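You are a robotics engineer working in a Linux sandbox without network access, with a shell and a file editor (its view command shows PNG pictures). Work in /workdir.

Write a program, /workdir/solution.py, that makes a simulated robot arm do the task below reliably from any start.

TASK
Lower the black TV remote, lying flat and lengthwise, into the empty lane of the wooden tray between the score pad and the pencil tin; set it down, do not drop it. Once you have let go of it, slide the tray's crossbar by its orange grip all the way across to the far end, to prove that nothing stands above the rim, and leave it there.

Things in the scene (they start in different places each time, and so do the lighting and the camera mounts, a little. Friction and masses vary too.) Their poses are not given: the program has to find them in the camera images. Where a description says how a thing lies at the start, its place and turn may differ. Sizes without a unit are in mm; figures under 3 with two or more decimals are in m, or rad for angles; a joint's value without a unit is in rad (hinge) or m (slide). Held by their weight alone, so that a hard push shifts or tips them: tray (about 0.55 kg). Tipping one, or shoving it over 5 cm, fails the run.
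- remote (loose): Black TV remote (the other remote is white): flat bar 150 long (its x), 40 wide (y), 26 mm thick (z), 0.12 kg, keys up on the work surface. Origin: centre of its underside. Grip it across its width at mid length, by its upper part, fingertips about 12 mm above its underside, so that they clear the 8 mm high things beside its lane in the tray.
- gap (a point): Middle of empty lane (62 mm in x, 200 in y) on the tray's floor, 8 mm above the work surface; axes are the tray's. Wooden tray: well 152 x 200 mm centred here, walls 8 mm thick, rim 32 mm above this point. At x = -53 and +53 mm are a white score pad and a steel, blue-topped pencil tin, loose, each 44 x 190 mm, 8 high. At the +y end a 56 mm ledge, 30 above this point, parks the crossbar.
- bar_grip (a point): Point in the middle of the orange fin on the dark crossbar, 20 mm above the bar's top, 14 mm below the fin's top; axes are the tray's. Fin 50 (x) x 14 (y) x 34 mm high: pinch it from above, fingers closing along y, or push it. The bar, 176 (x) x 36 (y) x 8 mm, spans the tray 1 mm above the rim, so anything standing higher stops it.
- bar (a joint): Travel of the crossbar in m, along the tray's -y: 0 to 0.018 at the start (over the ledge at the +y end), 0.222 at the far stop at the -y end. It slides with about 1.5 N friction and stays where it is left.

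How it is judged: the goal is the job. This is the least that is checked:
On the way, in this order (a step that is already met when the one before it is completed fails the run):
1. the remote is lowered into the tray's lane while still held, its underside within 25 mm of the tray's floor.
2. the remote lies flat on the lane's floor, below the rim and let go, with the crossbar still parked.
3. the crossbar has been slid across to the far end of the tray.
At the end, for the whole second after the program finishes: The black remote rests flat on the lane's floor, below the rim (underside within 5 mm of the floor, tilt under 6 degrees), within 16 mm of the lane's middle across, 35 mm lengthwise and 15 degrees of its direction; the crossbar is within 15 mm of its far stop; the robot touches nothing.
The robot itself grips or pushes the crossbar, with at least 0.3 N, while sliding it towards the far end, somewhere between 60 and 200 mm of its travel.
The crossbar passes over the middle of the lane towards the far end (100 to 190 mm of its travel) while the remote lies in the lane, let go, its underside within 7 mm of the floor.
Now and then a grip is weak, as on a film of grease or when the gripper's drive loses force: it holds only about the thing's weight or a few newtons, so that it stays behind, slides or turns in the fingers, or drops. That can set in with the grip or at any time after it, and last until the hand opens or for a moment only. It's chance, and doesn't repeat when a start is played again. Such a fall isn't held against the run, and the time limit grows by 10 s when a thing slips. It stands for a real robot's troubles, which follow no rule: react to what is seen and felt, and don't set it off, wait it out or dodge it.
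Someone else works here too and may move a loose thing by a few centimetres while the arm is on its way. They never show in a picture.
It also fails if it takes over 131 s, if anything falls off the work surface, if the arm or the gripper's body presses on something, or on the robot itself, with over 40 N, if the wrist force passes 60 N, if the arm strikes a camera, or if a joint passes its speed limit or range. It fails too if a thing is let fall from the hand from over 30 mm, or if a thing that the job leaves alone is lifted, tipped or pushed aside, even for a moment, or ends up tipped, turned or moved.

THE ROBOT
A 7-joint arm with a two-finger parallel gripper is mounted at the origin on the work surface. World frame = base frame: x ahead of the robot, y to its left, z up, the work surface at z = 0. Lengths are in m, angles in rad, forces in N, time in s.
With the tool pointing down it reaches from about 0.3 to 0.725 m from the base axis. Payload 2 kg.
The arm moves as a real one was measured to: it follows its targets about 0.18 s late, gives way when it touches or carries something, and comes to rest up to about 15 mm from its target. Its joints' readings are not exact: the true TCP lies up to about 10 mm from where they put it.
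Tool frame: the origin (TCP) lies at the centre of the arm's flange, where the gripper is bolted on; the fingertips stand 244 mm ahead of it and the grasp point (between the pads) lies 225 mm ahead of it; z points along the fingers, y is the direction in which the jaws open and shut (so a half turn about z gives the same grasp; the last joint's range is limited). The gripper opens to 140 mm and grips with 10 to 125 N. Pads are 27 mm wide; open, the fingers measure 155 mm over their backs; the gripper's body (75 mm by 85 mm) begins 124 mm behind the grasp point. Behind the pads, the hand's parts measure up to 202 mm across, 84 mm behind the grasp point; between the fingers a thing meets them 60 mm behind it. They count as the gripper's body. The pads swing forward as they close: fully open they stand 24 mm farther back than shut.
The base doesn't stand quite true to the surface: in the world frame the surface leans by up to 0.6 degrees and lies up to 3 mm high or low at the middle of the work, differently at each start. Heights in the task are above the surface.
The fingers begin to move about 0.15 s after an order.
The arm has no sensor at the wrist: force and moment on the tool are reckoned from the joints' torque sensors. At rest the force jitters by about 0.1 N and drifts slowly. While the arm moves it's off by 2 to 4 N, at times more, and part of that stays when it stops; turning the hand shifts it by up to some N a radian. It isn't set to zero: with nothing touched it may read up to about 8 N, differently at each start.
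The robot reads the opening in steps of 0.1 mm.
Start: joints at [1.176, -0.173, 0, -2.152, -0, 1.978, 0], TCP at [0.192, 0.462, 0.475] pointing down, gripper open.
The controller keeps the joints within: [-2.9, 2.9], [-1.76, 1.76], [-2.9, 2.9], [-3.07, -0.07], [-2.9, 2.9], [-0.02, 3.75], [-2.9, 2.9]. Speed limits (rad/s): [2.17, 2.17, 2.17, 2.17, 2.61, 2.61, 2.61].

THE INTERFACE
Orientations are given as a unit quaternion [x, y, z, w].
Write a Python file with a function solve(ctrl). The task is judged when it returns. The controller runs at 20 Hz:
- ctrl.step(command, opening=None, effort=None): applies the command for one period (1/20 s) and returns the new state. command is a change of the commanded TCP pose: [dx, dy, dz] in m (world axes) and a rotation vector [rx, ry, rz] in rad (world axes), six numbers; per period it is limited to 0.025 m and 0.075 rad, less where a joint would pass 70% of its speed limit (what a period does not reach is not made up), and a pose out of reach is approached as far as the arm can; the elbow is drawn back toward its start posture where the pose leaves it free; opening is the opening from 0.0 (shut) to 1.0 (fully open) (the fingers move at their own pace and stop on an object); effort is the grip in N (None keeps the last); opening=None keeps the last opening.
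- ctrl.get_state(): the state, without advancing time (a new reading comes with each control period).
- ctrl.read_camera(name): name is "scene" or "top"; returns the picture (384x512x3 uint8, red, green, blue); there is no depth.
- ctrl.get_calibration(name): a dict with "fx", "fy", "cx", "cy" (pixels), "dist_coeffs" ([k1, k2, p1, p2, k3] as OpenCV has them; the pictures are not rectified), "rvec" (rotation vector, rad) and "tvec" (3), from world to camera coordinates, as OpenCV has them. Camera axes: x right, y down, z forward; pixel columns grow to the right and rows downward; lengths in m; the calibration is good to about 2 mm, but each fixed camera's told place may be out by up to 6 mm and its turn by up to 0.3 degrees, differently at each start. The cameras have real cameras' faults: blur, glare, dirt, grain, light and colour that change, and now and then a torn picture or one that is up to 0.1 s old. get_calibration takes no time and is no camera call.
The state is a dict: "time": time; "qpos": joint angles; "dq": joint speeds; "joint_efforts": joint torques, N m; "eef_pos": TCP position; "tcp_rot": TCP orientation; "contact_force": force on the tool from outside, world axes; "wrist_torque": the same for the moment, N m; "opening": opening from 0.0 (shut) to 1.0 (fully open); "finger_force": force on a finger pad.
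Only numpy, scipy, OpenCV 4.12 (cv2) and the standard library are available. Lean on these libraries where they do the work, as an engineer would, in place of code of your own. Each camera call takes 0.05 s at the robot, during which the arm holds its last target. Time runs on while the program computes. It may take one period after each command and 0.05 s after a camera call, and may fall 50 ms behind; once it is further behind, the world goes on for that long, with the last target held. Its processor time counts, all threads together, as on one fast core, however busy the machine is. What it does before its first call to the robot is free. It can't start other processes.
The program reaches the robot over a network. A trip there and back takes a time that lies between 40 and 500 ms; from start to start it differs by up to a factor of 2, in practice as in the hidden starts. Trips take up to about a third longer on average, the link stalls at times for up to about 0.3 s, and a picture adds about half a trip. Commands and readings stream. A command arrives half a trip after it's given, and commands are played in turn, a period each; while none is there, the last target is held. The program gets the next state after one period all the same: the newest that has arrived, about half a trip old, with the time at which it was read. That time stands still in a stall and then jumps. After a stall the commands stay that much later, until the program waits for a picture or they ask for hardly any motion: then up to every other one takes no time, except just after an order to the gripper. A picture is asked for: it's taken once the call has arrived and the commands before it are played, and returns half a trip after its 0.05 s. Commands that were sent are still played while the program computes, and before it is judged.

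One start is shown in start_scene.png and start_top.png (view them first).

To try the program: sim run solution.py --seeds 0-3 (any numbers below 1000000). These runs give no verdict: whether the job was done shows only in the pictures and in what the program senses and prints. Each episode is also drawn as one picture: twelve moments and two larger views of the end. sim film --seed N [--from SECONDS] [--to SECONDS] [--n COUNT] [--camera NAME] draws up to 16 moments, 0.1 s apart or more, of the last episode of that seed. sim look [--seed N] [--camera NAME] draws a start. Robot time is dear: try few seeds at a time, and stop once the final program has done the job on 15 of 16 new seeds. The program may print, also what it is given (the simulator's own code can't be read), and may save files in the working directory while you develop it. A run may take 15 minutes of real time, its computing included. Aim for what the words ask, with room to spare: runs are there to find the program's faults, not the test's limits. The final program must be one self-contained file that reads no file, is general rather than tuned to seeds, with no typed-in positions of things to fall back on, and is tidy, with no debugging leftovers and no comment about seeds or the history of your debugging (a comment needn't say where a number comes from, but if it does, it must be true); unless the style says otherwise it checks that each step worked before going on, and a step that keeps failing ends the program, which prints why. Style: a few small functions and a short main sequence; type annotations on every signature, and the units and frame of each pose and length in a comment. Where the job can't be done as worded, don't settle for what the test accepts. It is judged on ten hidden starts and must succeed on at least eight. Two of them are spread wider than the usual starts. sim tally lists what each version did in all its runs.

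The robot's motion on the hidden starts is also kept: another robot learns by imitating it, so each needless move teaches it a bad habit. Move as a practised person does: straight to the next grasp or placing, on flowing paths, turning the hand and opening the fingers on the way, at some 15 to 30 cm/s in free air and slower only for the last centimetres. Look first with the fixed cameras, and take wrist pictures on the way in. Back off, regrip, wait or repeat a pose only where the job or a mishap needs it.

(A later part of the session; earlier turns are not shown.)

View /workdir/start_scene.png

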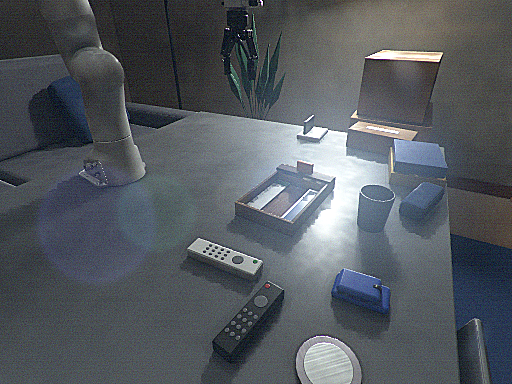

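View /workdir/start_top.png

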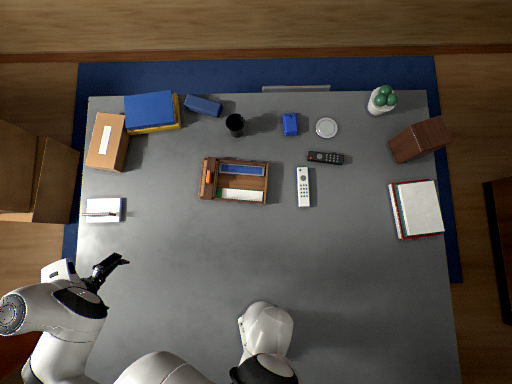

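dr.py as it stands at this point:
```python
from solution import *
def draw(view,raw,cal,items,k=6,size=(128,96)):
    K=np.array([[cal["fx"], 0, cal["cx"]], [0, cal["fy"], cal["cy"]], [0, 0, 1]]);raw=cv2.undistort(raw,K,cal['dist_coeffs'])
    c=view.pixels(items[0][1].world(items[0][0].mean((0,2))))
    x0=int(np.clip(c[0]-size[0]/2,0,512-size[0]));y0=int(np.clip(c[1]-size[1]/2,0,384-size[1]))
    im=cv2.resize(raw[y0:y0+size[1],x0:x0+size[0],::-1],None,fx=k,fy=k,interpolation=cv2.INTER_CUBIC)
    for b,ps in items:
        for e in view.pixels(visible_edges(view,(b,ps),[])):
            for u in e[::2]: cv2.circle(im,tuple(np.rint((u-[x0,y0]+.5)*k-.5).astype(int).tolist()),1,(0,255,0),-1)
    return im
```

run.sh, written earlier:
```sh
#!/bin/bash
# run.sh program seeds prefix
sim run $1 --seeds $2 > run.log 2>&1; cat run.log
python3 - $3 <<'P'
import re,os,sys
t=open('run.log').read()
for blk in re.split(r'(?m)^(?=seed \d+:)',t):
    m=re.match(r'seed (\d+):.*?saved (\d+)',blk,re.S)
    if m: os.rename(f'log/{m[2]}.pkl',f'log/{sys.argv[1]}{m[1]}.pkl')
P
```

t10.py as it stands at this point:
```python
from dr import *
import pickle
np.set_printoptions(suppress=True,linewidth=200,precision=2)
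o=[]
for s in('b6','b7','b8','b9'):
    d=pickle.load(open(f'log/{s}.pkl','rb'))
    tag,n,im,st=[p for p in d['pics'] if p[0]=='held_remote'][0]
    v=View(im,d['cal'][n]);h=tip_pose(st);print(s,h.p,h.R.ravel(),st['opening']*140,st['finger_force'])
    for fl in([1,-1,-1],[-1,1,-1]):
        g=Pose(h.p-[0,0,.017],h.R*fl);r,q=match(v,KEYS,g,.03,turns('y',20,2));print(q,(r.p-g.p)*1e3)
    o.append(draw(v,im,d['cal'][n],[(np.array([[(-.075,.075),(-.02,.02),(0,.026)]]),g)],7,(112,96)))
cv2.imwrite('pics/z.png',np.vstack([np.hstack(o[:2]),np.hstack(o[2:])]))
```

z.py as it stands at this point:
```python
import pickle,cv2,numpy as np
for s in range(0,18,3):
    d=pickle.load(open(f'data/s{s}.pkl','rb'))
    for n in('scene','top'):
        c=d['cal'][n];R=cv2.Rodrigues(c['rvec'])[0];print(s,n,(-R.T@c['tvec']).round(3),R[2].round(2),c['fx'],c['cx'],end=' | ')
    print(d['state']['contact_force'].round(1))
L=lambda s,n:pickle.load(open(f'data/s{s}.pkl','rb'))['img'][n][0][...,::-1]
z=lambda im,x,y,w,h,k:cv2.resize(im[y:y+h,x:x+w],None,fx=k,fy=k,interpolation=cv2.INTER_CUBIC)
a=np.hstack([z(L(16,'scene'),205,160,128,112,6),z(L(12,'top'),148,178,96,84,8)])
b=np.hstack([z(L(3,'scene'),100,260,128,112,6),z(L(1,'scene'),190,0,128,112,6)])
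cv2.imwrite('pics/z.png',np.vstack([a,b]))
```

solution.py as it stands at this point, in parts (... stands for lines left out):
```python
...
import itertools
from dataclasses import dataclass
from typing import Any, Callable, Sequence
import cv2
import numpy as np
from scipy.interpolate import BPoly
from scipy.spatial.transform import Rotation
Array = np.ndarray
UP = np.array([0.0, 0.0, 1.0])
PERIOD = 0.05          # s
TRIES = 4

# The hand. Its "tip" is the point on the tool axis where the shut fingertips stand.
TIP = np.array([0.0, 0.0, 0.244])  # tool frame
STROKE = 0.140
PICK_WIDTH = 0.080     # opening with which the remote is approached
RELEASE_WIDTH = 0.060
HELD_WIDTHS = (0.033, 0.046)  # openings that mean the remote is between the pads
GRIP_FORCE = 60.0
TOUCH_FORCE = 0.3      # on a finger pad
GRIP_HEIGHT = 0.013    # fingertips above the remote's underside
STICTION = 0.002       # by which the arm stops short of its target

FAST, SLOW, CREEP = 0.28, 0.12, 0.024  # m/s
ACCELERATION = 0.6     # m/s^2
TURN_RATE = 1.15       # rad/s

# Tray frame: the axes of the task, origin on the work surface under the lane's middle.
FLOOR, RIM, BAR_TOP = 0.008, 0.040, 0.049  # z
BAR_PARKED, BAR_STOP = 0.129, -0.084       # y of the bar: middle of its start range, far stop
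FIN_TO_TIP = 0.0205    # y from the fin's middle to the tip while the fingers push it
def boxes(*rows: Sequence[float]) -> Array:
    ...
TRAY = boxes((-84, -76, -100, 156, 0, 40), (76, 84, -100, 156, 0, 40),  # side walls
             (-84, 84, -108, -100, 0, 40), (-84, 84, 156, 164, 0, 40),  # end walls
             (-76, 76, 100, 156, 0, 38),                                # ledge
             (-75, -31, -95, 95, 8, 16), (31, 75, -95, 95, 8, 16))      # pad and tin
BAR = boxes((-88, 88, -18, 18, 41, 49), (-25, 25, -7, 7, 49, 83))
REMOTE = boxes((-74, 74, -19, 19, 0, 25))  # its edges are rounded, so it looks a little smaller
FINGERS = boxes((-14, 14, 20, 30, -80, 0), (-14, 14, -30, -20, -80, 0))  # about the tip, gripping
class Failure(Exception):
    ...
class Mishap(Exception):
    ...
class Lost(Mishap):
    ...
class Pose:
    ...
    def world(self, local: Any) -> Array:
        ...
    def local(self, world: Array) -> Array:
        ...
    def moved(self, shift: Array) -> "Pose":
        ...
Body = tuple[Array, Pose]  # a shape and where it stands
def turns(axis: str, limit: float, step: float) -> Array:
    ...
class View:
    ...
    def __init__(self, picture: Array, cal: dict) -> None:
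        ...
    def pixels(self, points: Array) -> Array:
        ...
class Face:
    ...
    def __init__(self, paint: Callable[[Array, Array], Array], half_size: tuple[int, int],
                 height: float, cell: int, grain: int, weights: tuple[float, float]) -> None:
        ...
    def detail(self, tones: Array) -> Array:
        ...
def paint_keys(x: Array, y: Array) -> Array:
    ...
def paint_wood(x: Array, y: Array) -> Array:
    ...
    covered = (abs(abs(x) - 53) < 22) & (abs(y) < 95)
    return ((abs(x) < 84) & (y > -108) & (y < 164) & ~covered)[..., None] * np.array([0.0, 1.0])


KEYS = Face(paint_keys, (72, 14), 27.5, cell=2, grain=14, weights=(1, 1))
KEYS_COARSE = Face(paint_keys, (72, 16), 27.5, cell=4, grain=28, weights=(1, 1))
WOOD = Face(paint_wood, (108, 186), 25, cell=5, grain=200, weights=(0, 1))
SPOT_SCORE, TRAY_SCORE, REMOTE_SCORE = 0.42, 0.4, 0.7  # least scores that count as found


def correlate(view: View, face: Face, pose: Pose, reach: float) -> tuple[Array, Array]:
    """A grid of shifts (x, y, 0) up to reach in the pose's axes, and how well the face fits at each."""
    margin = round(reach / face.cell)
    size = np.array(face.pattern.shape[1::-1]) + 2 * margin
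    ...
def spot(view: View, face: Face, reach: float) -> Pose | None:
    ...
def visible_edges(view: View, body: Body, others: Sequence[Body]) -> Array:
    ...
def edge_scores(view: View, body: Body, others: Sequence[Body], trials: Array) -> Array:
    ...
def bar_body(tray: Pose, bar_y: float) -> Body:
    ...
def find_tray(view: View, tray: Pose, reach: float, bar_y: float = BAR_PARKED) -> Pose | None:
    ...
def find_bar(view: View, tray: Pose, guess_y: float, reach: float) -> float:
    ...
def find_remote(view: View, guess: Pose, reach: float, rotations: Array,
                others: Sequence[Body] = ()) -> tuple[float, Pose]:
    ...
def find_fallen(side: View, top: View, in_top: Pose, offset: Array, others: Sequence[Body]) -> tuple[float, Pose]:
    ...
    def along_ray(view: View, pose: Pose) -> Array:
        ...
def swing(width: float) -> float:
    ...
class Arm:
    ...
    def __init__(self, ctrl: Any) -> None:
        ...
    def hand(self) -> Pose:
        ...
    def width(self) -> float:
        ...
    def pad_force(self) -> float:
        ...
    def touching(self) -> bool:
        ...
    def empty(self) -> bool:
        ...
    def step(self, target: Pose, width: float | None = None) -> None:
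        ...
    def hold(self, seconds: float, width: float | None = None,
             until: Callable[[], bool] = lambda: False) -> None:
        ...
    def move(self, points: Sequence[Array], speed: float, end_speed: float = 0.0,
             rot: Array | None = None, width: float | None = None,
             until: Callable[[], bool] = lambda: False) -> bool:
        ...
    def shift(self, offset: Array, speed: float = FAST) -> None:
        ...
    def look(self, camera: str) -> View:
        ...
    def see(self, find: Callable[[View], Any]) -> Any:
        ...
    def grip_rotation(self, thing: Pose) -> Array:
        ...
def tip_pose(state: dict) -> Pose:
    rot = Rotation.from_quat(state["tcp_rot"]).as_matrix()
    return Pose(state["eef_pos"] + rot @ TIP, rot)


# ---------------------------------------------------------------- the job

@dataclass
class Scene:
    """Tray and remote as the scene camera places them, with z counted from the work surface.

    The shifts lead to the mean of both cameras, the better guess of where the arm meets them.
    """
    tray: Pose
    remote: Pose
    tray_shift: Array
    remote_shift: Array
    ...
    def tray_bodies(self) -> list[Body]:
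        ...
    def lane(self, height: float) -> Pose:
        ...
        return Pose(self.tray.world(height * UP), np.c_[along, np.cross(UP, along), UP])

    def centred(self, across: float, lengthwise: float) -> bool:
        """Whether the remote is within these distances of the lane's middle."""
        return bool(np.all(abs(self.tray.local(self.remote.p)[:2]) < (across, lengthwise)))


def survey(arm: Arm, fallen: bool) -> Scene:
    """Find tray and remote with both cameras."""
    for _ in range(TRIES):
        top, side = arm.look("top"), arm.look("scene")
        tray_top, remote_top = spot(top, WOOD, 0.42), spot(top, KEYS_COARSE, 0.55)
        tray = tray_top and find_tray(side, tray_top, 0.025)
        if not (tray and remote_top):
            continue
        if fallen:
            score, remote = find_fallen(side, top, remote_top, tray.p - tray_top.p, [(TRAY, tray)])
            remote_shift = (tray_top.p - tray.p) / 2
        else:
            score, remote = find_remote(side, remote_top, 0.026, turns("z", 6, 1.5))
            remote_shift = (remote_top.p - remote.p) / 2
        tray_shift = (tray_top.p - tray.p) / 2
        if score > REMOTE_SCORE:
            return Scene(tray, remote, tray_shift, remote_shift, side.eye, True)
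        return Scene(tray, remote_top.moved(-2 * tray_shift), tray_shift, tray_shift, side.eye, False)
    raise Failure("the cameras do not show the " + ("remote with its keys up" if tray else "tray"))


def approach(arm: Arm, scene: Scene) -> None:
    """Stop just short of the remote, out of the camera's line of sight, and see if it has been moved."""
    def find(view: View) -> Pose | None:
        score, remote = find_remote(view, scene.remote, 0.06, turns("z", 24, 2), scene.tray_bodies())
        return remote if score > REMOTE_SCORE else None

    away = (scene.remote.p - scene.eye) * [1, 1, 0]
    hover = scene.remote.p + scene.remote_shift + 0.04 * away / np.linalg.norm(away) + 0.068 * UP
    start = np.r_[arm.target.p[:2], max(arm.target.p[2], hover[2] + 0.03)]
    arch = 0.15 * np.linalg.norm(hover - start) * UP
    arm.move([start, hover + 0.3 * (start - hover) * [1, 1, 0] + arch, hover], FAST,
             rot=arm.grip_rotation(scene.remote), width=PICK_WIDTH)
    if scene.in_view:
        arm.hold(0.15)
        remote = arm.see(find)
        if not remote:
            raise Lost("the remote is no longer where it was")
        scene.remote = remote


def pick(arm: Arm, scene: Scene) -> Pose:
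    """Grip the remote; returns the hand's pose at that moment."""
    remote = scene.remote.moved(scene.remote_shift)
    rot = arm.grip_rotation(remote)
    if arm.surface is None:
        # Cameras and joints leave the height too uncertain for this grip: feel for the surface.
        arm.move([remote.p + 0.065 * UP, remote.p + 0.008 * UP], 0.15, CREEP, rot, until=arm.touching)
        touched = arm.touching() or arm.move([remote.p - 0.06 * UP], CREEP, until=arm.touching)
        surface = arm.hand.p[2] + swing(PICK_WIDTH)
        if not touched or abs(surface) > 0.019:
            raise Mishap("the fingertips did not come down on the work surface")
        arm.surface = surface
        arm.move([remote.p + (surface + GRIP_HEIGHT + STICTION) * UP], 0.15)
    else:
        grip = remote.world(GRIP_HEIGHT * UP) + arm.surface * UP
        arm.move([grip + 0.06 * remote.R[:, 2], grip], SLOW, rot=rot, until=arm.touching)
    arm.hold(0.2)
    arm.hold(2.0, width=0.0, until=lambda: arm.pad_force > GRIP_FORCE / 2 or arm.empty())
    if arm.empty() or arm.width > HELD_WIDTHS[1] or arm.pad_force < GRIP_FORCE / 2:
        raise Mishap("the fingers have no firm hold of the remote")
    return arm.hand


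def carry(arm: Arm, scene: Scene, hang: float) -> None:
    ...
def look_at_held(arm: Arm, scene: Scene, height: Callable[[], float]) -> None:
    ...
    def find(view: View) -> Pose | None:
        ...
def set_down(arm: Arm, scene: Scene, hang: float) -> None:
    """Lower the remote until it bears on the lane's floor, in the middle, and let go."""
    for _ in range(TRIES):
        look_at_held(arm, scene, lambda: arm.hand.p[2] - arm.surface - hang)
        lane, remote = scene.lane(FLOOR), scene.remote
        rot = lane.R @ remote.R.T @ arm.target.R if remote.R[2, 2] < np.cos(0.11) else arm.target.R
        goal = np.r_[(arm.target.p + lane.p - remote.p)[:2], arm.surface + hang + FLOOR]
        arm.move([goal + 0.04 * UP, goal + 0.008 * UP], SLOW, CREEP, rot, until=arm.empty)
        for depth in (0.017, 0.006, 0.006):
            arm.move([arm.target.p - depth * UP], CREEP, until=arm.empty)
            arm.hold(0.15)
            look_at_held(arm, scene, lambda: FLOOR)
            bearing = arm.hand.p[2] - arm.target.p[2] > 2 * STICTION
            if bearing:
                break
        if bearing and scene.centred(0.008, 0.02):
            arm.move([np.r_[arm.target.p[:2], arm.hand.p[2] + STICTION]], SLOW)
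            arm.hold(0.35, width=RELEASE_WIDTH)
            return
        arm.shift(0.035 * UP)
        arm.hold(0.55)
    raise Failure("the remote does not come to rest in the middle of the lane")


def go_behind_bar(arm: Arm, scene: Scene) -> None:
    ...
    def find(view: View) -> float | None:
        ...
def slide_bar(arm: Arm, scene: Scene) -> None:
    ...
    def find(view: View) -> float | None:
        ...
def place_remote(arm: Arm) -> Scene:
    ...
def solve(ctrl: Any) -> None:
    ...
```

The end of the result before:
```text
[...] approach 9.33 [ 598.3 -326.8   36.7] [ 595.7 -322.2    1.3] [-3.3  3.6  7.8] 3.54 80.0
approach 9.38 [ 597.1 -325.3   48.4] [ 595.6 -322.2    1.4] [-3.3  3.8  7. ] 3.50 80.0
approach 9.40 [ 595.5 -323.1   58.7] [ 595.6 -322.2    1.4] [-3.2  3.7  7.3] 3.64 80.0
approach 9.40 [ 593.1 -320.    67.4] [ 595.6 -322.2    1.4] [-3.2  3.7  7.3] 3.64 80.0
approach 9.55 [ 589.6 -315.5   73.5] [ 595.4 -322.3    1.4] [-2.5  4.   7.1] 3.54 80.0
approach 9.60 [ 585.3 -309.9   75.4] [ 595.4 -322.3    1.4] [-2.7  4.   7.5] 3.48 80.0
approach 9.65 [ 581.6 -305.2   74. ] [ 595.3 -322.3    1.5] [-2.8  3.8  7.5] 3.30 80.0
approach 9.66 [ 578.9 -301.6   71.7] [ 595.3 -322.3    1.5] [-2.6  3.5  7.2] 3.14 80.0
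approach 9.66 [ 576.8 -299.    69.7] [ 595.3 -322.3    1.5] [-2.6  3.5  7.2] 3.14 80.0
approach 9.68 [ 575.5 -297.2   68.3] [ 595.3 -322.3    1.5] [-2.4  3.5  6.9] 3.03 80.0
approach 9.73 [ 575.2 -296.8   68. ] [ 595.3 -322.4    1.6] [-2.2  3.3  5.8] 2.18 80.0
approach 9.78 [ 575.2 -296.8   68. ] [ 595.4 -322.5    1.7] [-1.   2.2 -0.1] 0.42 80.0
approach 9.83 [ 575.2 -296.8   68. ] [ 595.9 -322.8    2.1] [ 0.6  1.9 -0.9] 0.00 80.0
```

```bash
cd /workdir; cat > t14.py <<'E'
from dr import *
import pickle,time,sys
np.set_printoptions(suppress=True,linewidth=200,precision=1)
o=[]
for s in('c6','c7','c8','b9','c12','d13','d14','d15','d16','a2','a3','b7'):
    d=pickle.load(open(f'log/{s}.pkl','rb'))
    tag,n,im,st=[p for p in d['pics'] if p[0] in('approach','hover2')][0]
    v=View(im,d['cal'][n]);w=st['opening']*140;h=tip_pose(st).moved(np.array([0,0,-.004]));e=-swing(w/1000)*1000
    res=[]
    for L in(35,60):
        F=boxes((-13.5,13.5,w/2,w/2+7.5,e-L,e),(-13.5,13.5,-w/2-7.5,-w/2,e-L,e))
        ax=np.arange(-.025,.0251,.001);tr=np.stack(np.meshgrid(ax,ax,0),-1).reshape(-1,3)
        sc=edge_scores(v,(F,h),[],tr);p=Pose(h.world(tr[sc.argmax()]),h.R);far=np.linalg.norm(tr-tr[sc.argmax()],axis=1)>.007
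        res+=[(p.p-h.p)[:2]*1e3,'%.2f %.2f'%(sc.max(),sc[far].max())]
    print(s,*res)
    o.append(draw((v),(255*(im/255)**.7).astype(np.uint8),d['cal'][n],[(F,p)],5,(96,96)))
cv2.imwrite('pics/z.png',np.vstack([np.hstack(o[i:i+4]) for i in(0,4,8)]))
E
python3 t14.py
```

View /workdir/pics/z.png

```text
c6 [ -4.9 -14.8] 0.42 0.41 [-8.9 -4.6] 0.48 0.47
c7 [33.7  4.3] 0.41 0.40 [-14.6  21.5] 0.52 0.51
c8 [-9.2 22.9] 0.67 0.57 [-8.2 21.9] 0.76 0.66
b9 [ -4.5 -22.3] 0.43 0.42 [-17.6  11.3] 0.54 0.51
c12 [ 7.  23.7] 0.33 0.33 [12.3 20.1] 0.36 0.36
d13 [-12.2  11.8] 0.68 0.59 [-13.2  12.1] 0.80 0.74
d14 [-8.4  9.9] 0.60 0.53 [-8.3  8.9] 0.65 0.57
d15 [-4.3  7.3] 0.61 0.52 [-7.  9.] 0.69 0.64
d16 [-1.3 11.2] 0.44 0.41 [-1.3 11.2] 0.53 0.49
a2 [-2.6  7.6] 0.62 0.54 [-4.   9.4] 0.67 0.62
a3 [-0.3  8.6] 0.61 0.56 [-0.9  7.8] 0.61 0.60
b7 [35.2  3. ] 0.43 0.41 [-14.6  21.5] 0.51 0.50
```

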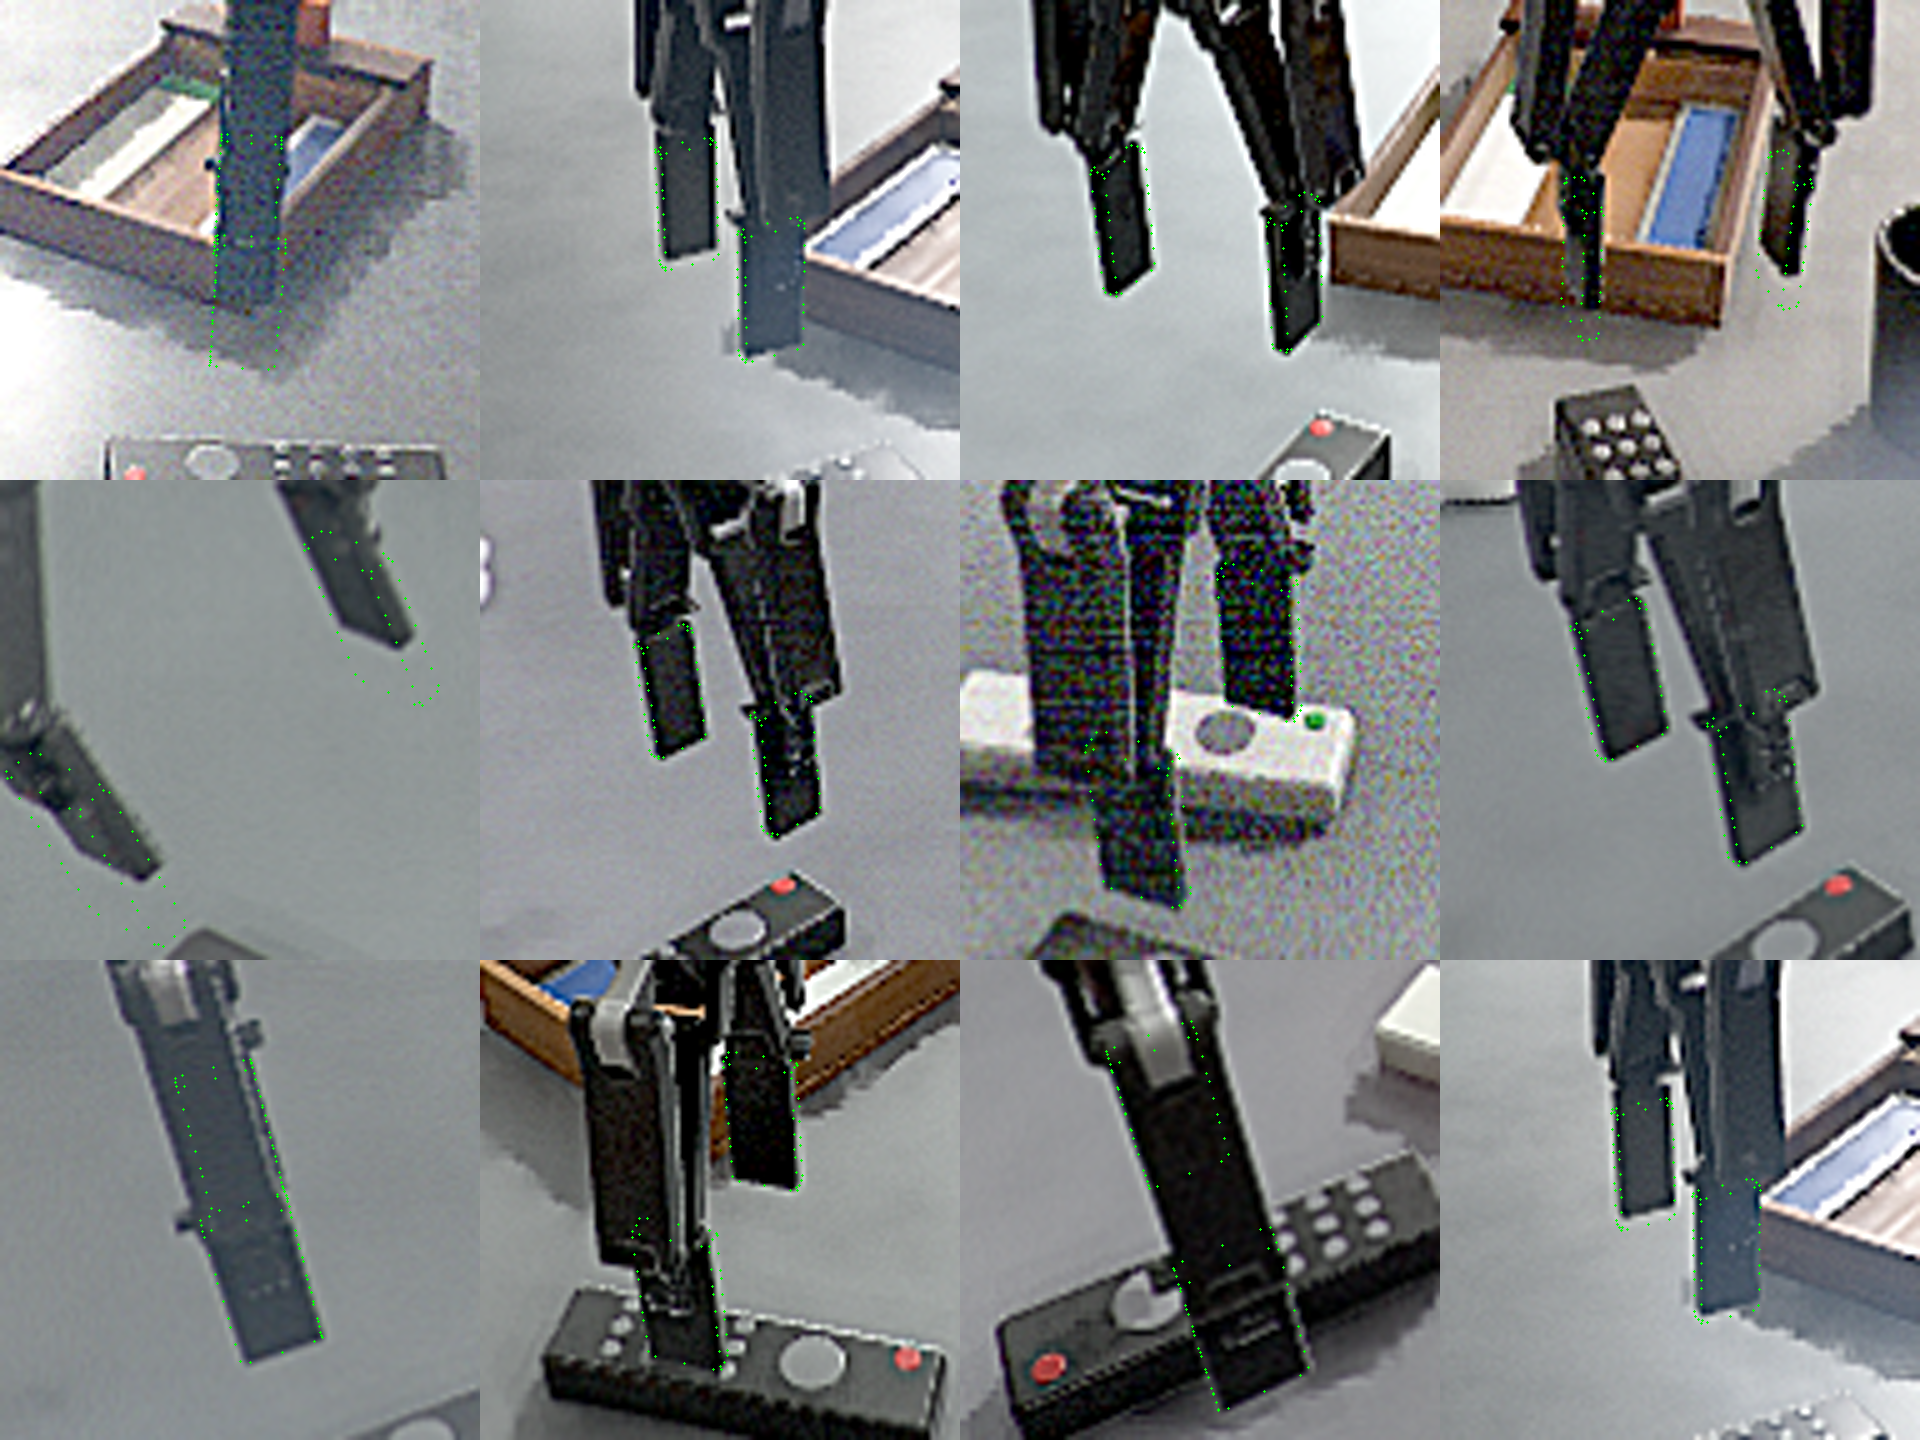

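```bash
cd /workdir; cat > t15.py <<'E'
from dr import *
import pickle,sys
np.set_printoptions(suppress=True,linewidth=200,precision=1)
rows=[]
for s in sys.argv[1:]:
    d=pickle.load(open(f'log/{s}.pkl','rb'));top=View(d['pics'][0][2],d['cal']['top']);sc=View(d['pics'][1][2],d['cal']['scene'])
    ts=find_tray(sc,spot(top,WOOD,.42),.025);o=[]
    P=[p for p in d['pics'] if p[0] in('look_at_held','go_behind_bar','slide_bar')]
    for tag,n,im,st in [P[0],*P[-3:]]:
        o.append(draw(View(im,d['cal'][n]),(255*(im/255)**.7).astype(np.uint8),d['cal'][n],[(np.r_[TRAY[-2:],boxes((-19,19,-74,74,32,33))],ts)],5,(96,80)))
    rows.append(np.hstack(o))
    F0=d['log'][0][3]['contact_force'];pk={}
    for l in d['log']: pk[l[0]]=max(pk.get(l[0],0),round(float(np.linalg.norm(l[3]['contact_force']-F0)),1))
    print(s,pk)
cv2.imwrite('pics/z.png',np.vstack(rows))
E
python3 t15.py d15 d13 d16
python3 - <<'E'
import solution as S
from solution import *
import pickle
S.SPOT_SCORE=0
out=[]
for s in range(18):
    d=pickle.load(open(f'data/s{s}.pkl','rb'));top=View(d['img']['top'][1],d['cal']['top']);A=[]
    for rot in turns("z", 177, 6):
        pose = Pose(np.array([0.5, 0.0, 0.0]), rot);sh,sc=correlate(top,KEYS_COARSE,pose,.55);k=sc>.25;A.append(np.c_[pose.world(sh[k]),sc[k]])
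    A=np.vstack(A);b=A[A[:,3].argmax()];far=np.linalg.norm(A[:,:2]-b[:2],axis=1)>.08;r=np.linalg.norm(A[:,:2],axis=1)
    out.append((b[3],A[far,3].max(),A[far&(r<.76)&(r>.28)&(A[:,0]>.2),3].max()))
print(np.array(out).T.round(2))
E
```

View /workdir/pics/z.png

```text
d15 {'approach': 4.0, 'pick': 23.8, 'carry': 4.0, 'look_at_held': 9.8, 'go_behind_bar': 9.7, 'slide_bar': 11.7}
d13 {'approach': 3.7, 'pick': 23.4, 'carry': 3.4, 'look_at_held': 4.7, 'go_behind_bar': 4.1, 'slide_bar': 10.6}
d16 {'approach': 3.9, 'pick': 21.8, 'carry': 4.1, 'look_at_held': 3.2, 'go_behind_bar': 3.9, 'slide_bar': 5.2}
[[0.7  0.8  0.58 0.74 0.77 0.73 0.61 0.71 0.7  0.57 0.78 0.7  0.64 0.65
  0.73 0.7  0.68 0.79]
 [0.41 0.4  0.37 0.42 0.39 0.41 0.4  0.41 0.41 0.39 0.39 0.41 0.4  0.42
  0.41 0.4  0.4  0.43]
 [0.38 0.39 0.36 0.38 0.38 0.4  0.39 0.38 0.41 0.33 0.34 0.41 0.37 0.37
  0.37 0.36 0.34 0.39]]
```

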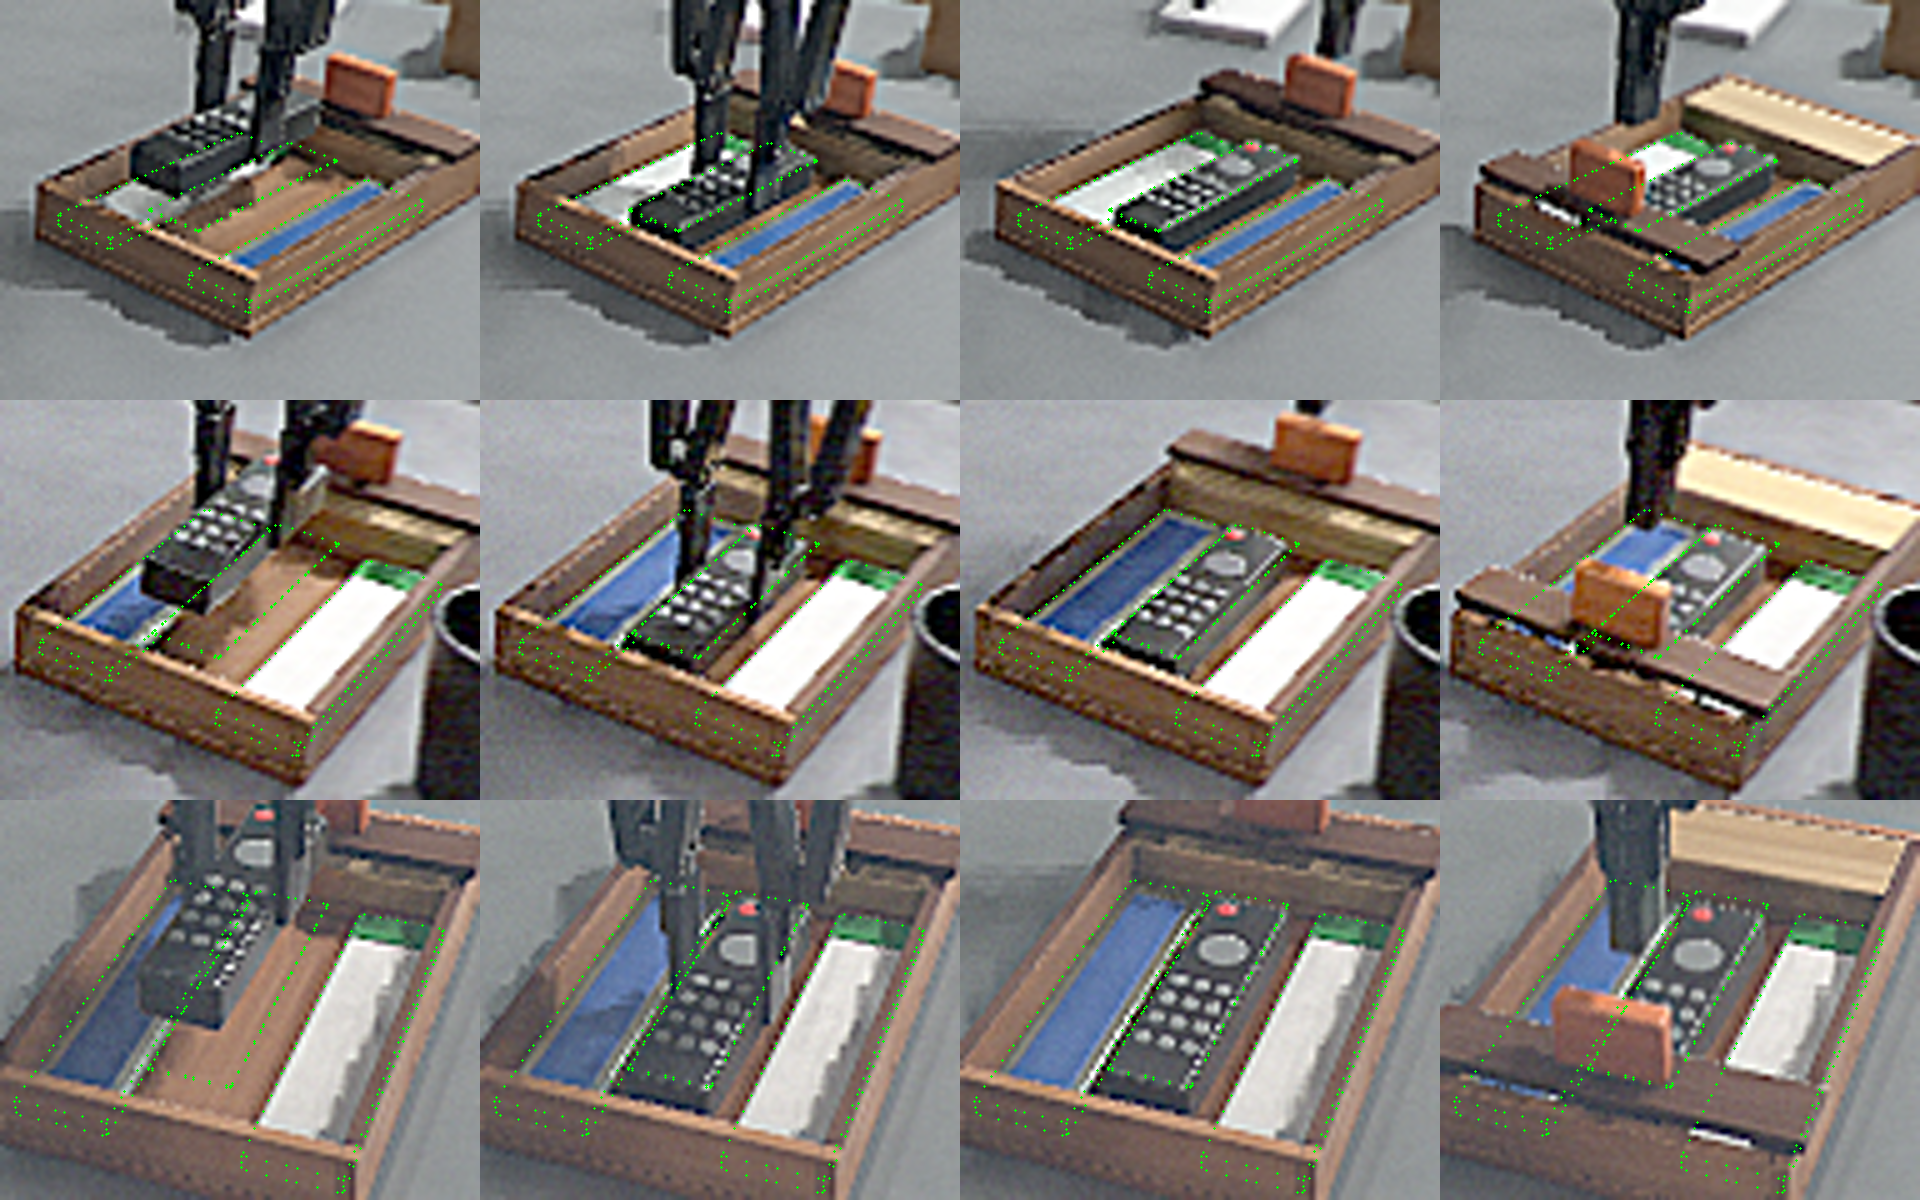

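```bash
cd /workdir; python3 - <<'E'
t=open('/workdir/solution.py').read()
def rep(a,b):
    global t
    assert t.count(a)==1,a
    t=t.replace(a,b)
rep("PICK_WIDTH = 0.080 ","PICK_WIDTH = 0.096 ")
rep("STICTION = 0.002       # by which the arm stops short of its target\n","STICTION = 0.002       # by which the arm stops short of its target\nSAG = 0.005            # by which the tip tends to stand nearer the base than the arm reads\n")
rep("SPOT_SCORE, TRAY_SCORE, REMOTE_SCORE = 0.42,","SPOT_SCORE, TRAY_SCORE, REMOTE_SCORE = 0.47,")
a=t.index("def survey");b=t.index("def approach")
t=t[:a]+'''def arm_shift(in_side: Array, in_top: Array) -> Array:
    """From where the scene camera places a thing to where the arm likely reads it."""
    return ((in_top - in_side) / 2 + SAG * in_top / np.linalg.norm(in_top)) * [1, 1, 0]


def survey(arm: Arm, fallen: bool) -> Scene:
    """Find tray and remote with both cameras."""
    for _ in range(TRIES):
        top, side = arm.look("top"), arm.look("scene")
        tray_top, remote_top = spot(top, WOOD, 0.42), spot(top, KEYS_COARSE, 0.55)
        tray = tray_top and find_tray(side, tray_top, 0.025)
        if tray and remote_top:
            break
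    else:
        raise Failure("the cameras do not show the " + ("remote with its keys up" if tray else "tray"))
    offset = tray.p - tray_top.p
    if fallen:
        score, remote = find_fallen(side, top, remote_top, offset, [(TRAY, tray)])
    else:
        score, remote = find_remote(side, remote_top, 0.026, turns("z", 6, 1.5))
    in_view = score > REMOTE_SCORE
    if not in_view:
        remote = remote_top.moved(offset)
    remote_shift = arm_shift(remote.p, remote.p - offset if fallen else remote_top.p)
    return Scene(tray, remote, arm_shift(tray.p, tray_top.p), remote_shift, side.eye, in_view)


'''+t[b:]
rep("The shifts lead to the mean of both cameras, the better guess of where the arm meets them.","The shifts (m, world axes) lead from there to where the arm should meet them.")
rep("0.04 * away / np.linalg.norm(away) + 0.068 * UP","0.04 * away / np.linalg.norm(away) + 0.085 * UP")
rep("arm.move([remote.p + 0.065 * UP, remote.p + 0.008 * UP], 0.15, CREEP, rot, until=arm.touching)",
    "arm.move([remote.p + z * UP for z in (0.085, 0.07, 0.007)], SLOW, CREEP, rot, until=arm.touching)")
rep("arm.move([grip + 0.06 * remote.R[:, 2], grip], SLOW, rot=rot, until=arm.touching)",
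    "arm.move([grip + z * remote.R[:, 2] for z in (0.07, 0.06, 0)], SLOW, rot=rot, until=arm.touching)")
rep("            arm.hold(0.15)\n            look_at_held","            arm.hold(0.35)\n            look_at_held")
open('/workdir/solution.py','w').write(t)
E
cat solution.py rec_tail.py > dev.py; ./run.sh dev.py 14 e;  ./run.sh dev.py 20-26 e
```

```text
seed 14: ran (27.64 s, 1.46 s of it while the program computed)
  peaks (forces smoothed over 0.04 s; joint_speed as a share of its limit): {'wrist_N': 16.77, 'joint_speed': 0.58}
  printed:
    1.4 survey [669.5  68.7   0.   14.8   0. ] [ 598.6 -328.6    0.  -171.     0. ] [3.9 1.5 0. ] [ 5.4 -2.2  0. ]
    7.2 approach [ 598.6 -328.6    0.  -171.     0. ] score 1.22
    11.6 pick surface 8.2 hang 13.6 w 37.1 hand-remote [-3.  -0.8 21.8]
    15.6 held [-6.  26.6 53.4] [105.5   5. ] score 1.09 hand-target [-4.4  4.8 -3.5] tipz 65.2 rem-hand [-7.8 20.6] tray [669.7  69.8  14.3]
    18.1 held [-2.7  3.5  8.3] [103.6   0.7] score 1.19 hand-target [-8.7  4.2 10.9] tipz 23.5 rem-hand [-7.6 22.9] tray [669.1  68.8  14.7]
    21.3 behind bar 127.5 remote [-2.   0.1  8. ] [102.4   0. ] score 1.29 tray [670.1  69.1  14.4]
    25.9 bar at -83.5 tray [670.   63.5  14.3]
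    Done: the remote lies in the lane and the crossbar is at the far end.
    saved 29394168
seed 14 drawn, picture: /workdir/pics/film_33_14.png
1 run
seed 20: ran (24.85 s, 1.5 s of it while the program computed)
  peaks (forces smoothed over 0.04 s; joint_speed as a share of its limit): {'wrist_N': 13.17, 'joint_speed': 0.39}; upsets: ['remote was moved 26 mm at 5.6 s']
  printed:
    1.0 survey [521.5 134.5   0.  -15.7   0. ] [ 527.5 -439.     0.     6.     0. ] [4.3 1.1 0. ] [ 5.3 -8.1  0. ]
    6.8 approach [ 505.8 -423.2    0.     6.     0. ] score 1.25
    10.4 pick surface 10.1 hang 13.5 w 36.4 hand-remote [ 3.9  1.3 23.6]
    14.2 held [-16.4   2.4  52.3] [74.5  0.3] score 1.19 hand-target [-7.7  0.1 -2.8] tipz 65.7 rem-hand [-6.6  6. ] tray [522.4 133.8 -15.8]
    16.6 held [ 7.3 -7.2  8. ] [74.1  0.1] score 1.33 hand-target [-6.6  0.5  4.4] tipz 16.9 rem-hand [-3.  -3.3] tray [522.  133.9 -16.2]
    19.2 behind bar 133.0 remote [ 7.7 -8.3  8. ] [72.5  0. ] score 1.41 tray [521.7 134.5 -15.5]
    23.3 bar at -80.5 tray [520.7 129.1 -16.5]
    Done: the remote lies in the lane and the crossbar is at the far end.
    saved 33406191
seed 21: ran (25.99 s, 1.44 s of it while the program computed)
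  peaks (forces smoothed over 0.04 s; joint_speed as a share of its limit): {'wrist_N': 14.29, 'joint_speed': 0.6}
  printed:
    1.3 survey [644.7  54.5   0.  -16.4   0. ] [ 602.8 -355.5    0.   -42.     0. ] [10.1  1.6  0. ] [10.  -2.2  0. ]
    6.9 approach [ 602.8 -355.5    0.   -42.     0. ] score 0.98
    11.0 pick surface 8.9 hang 12.5 w 36.4 hand-remote [ 0.6  2.6 21.4]
    14.6 held [-13.8  23.2  53.5] [-105.8   -5.1] score 0.75 hand-target [-4.4  4.4 -3.4] tipz 64.2 rem-hand [-2.3 21.3] tray [644.6  54.  -16.8]
    17.1 held [ -1.1 -17.3   8.1] [-108.    -0.3] score 0.88 hand-target [-8.7  4.   7.8] tipz 19.4 rem-hand [-4.5  5.7] tray [644.1  54.2 -16.7]
    19.9 behind bar 138.5 remote [ 1.8 -6.1  8. ] [-108.8    0. ] score 1.11 tray [644.1  54.2 -16.8]
    24.4 bar at -83.0 tray [641.8  46.7 -17.5]
    Done: the remote lies in the lane and the crossbar is at the far end.
    saved 16811293
seed 22: ran (23.67 s, 1.38 s of it while the program computed)
  peaks (forces smoothed over 0.04 s; joint_speed as a share of its limit): {'wrist_N': 18.35, 'joint_speed': 0.33}
  printed:
    0.8 survey [579.6  88.5   0.   10.1   0. ] [ 502.2 -224.1    0.  -106.5    0. ] [3.7 0.6 0. ] [ 5.9 -4.6  0. ]
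    6.0 approach [ 502.2 -224.1    0.  -106.5    0. ] score 1.05
    10.2 pick surface 3.7 hang 12.6 w 36.6 hand-remote [-2.9  3.1 16.3]
    13.1 held [-10.4   0.9  53.8] [-79.6  -0.9] score 1.46 hand-target [-7.3  1.7 -1.2] tipz 66.3 rem-hand [-3.6 -2.7] tray [579.1  88.4  10.1]
    15.5 held [ 0.  -2.6  8. ] [-79.6  -0.6] score 1.51 hand-target [-7.3  1.6  7.1] tipz 18.6 rem-hand [-3.2 -4.7] tray [579.   88.9  10.2]
    17.9 behind bar 131.5 remote [ 0. -4.  8.] [-80.2   0. ] score 1.49 tray [579.7  88.    9.8]
    22.1 bar at -83.0 tray [580.6  82.7   9.7]
    Done: the remote lies in the lane and the crossbar is at the far end.
    saved 3381733
seed 23: ran (22.52 s, 1.5 s of it while the program computed)
  peaks (forces smoothed over 0.04 s; joint_speed as a share of its limit): {'wrist_N': 18.6, 'joint_speed': 0.42}; upsets: ['remote was moved 27 mm at 4.3 s']
  printed:
    0.9 survey [626.3  84.5   0.  -15.8   0. ] [ 499.8 -123.4    0.    96.     0. ] [ 6.1 -4.6  0. ] [ 7.3 -6.   0. ]
    5.5 approach [ 522.  -104.9    0.    96.     0. ] score 1.36
    9.5 pick surface 8.1 hang 11.3 w 36.6 hand-remote [ 2.2 -3.  19.3]
    12.1 held [-10.6   0.4  51.6] [74.8  1. ] score 1.19 hand-target [-3.8  3.6 -3.4] tipz 62.8 rem-hand [-6.3 -0.4] tray [626.3  84.5 -15.8]
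    14.2 held [-4.1  2.3  8.1] [74.5  0.7] score 1.04 hand-target [-7.6  5.   9.4] tipz 19.7 rem-hand [-5.8  1.6] tray [626.3  84.5 -15.9]
    16.9 behind bar 132.0 remote [-4.   0.1  8. ] [72.2  0. ] score 1.24 tray [626.4  85.  -15.8]
    20.9 bar at -82.5 tray [626.2  78.9 -15.9]
    Done: the remote lies in the lane and the crossbar is at the far end.
    saved 25862503
seed 24: ran (26.87 s, 1.26 s of it while the program computed)
  peaks (forces smoothed over 0.04 s; joint_speed as a share of its limit): {'wrist_N': 16.35, 'joint_speed': 0.31}; upsets: ['remote was moved 35 mm at 5.8 s']
  printed:
    1.5 survey [602.8  54.7   0.   12.6   0. ] [ 447.2 -309.7    0.   118.5    0. ] [2.2 4.3 0. ] [1.3 2.5 0. ]
    6.9 approach [ 416.3 -324.2    0.   118.5    0. ] score 1.25
    11.4 pick surface 2.4 hang 11.7 w 37.2 hand-remote [-0.3 -4.  14.1]
    15.0 held [-9.7 -1.1 52.1] [103.2   0.7] score 1.16 hand-target [-6.3  1.6 -2.9] tipz 63.8 rem-hand [-3.  -4.8] tray [602.8  54.7  12.3]
    17.6 held [-2.9  9.2  8. ] [103.4   0.1] score 1.21 hand-target [-6.9  0.8 14.3] tipz 25.0 rem-hand [-7.2  4.4] tray [602.8  54.7  12.4]
    20.7 behind bar 122.5 remote [12.  4.  8.] [102.6   0. ] score 1.12 tray [602.7  55.2  12.6]
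    25.3 bar at -84.0 tray [602.7  52.6  11.8]
    Done: the remote lies in the lane and the crossbar is at the far end.
    saved 630940
seed 25: ran (23.96 s, 1.3 s of it while the program computed)
  peaks (forces smoothed over 0.04 s; joint_speed as a share of its limit): {'wrist_N': 16.49, 'joint_speed': 0.35}
  printed:
    0.9 survey [619.3  27.    0.   -5.9   0. ] [ 587.8 -259.6    0.  -105.     0. ] [1.3 3.9 0. ] [1.8 2.9 0. ]
    5.9 approach [ 587.8 -259.6    0.  -105.     0. ] score 1.32
    10.2 pick surface 5.5 hang 12.3 w 37.2 hand-remote [-3.2  2.2 17.8]
    13.3 held [-9.6 -3.6 53.6] [-95.5  -0.9] score 1.06 hand-target [-6.8  3.1 -1.3] tipz 66.0 rem-hand [-2.6 -5.8] tray [619.8  26.9  -5.9]
    15.6 held [-2.1 -1.   8. ] [-95.3  -0.5] score 0.98 hand-target [-7.6  2.2  8.3] tipz 19.6 rem-hand [-4.5 -5.6] tray [619.3  27.   -5.9]
    18.3 behind bar 122.5 remote [-0. -4.  8.] [-96.1   0. ] score 1.36 tray [619.9  27.4  -6.1]
    22.4 bar at -78.0 tray [618.5  19.2  -6. ]
    Done: the remote lies in the lane and the crossbar is at the far end.
    saved 4379600
seed 26: ran (23.29 s, 1.45 s of it while the program computed)
  peaks (forces smoothed over 0.04 s; joint_speed as a share of its limit): {'wrist_N': 20.14, 'joint_speed': 0.32}
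  printed:
    1.1 survey [487.2 130.2   0.   11.7   0. ] [ 474.6 -102.8    0.   -93.     0. ] [0.6 2.9 0. ] [-1.   1.3  0. ]
    5.6 approach [ 474.6 -102.8    0.   -93.     0. ] score 1.53
    9.8 pick surface 2.3 hang 11.5 w 36.6 hand-remote [-2.8  3.5 13.7]
    12.5 held [-9.  -3.2 52.6] [-78.   -0.9] score 1.26 hand-target [-7.3  0.7 -2.3] tipz 64.1 rem-hand [-1.1 -4.3] tray [487.  131.6  11.5]
    14.8 held [-0.1 -1.8  7.9] [-78.   -0.7] score 1.19 hand-target [-6.9  0.6  7.8] tipz 18.2 rem-hand [-0.7 -6.3] tray [487.5 131.3  11.5]
    17.4 behind bar 119.0 remote [ 0. -2.  8.] [-78.7   0. ] score 1.42 tray [487.5 131.3  11.3]
    21.7 bar at -80.0 tray [487.6 125.9  11.4]
    Done: the remote lies in the lane and the crossbar is at the far end.
    saved 14348272
seed 20 drawn, picture: /workdir/pics/film_40_20.png
seed 21 drawn, picture: /workdir/pics/film_40_21.png
seed 22 drawn, picture: /workdir/pics/film_40_22.png
seed 23 drawn, picture: /workdir/pics/film_40_23.png
seed 24 drawn, picture: /workdir/pics/film_40_24.png
seed 25 drawn, picture: /workdir/pics/film_40_25.png
seed 26 drawn, picture: /workdir/pics/film_40_26.png
7 run
```

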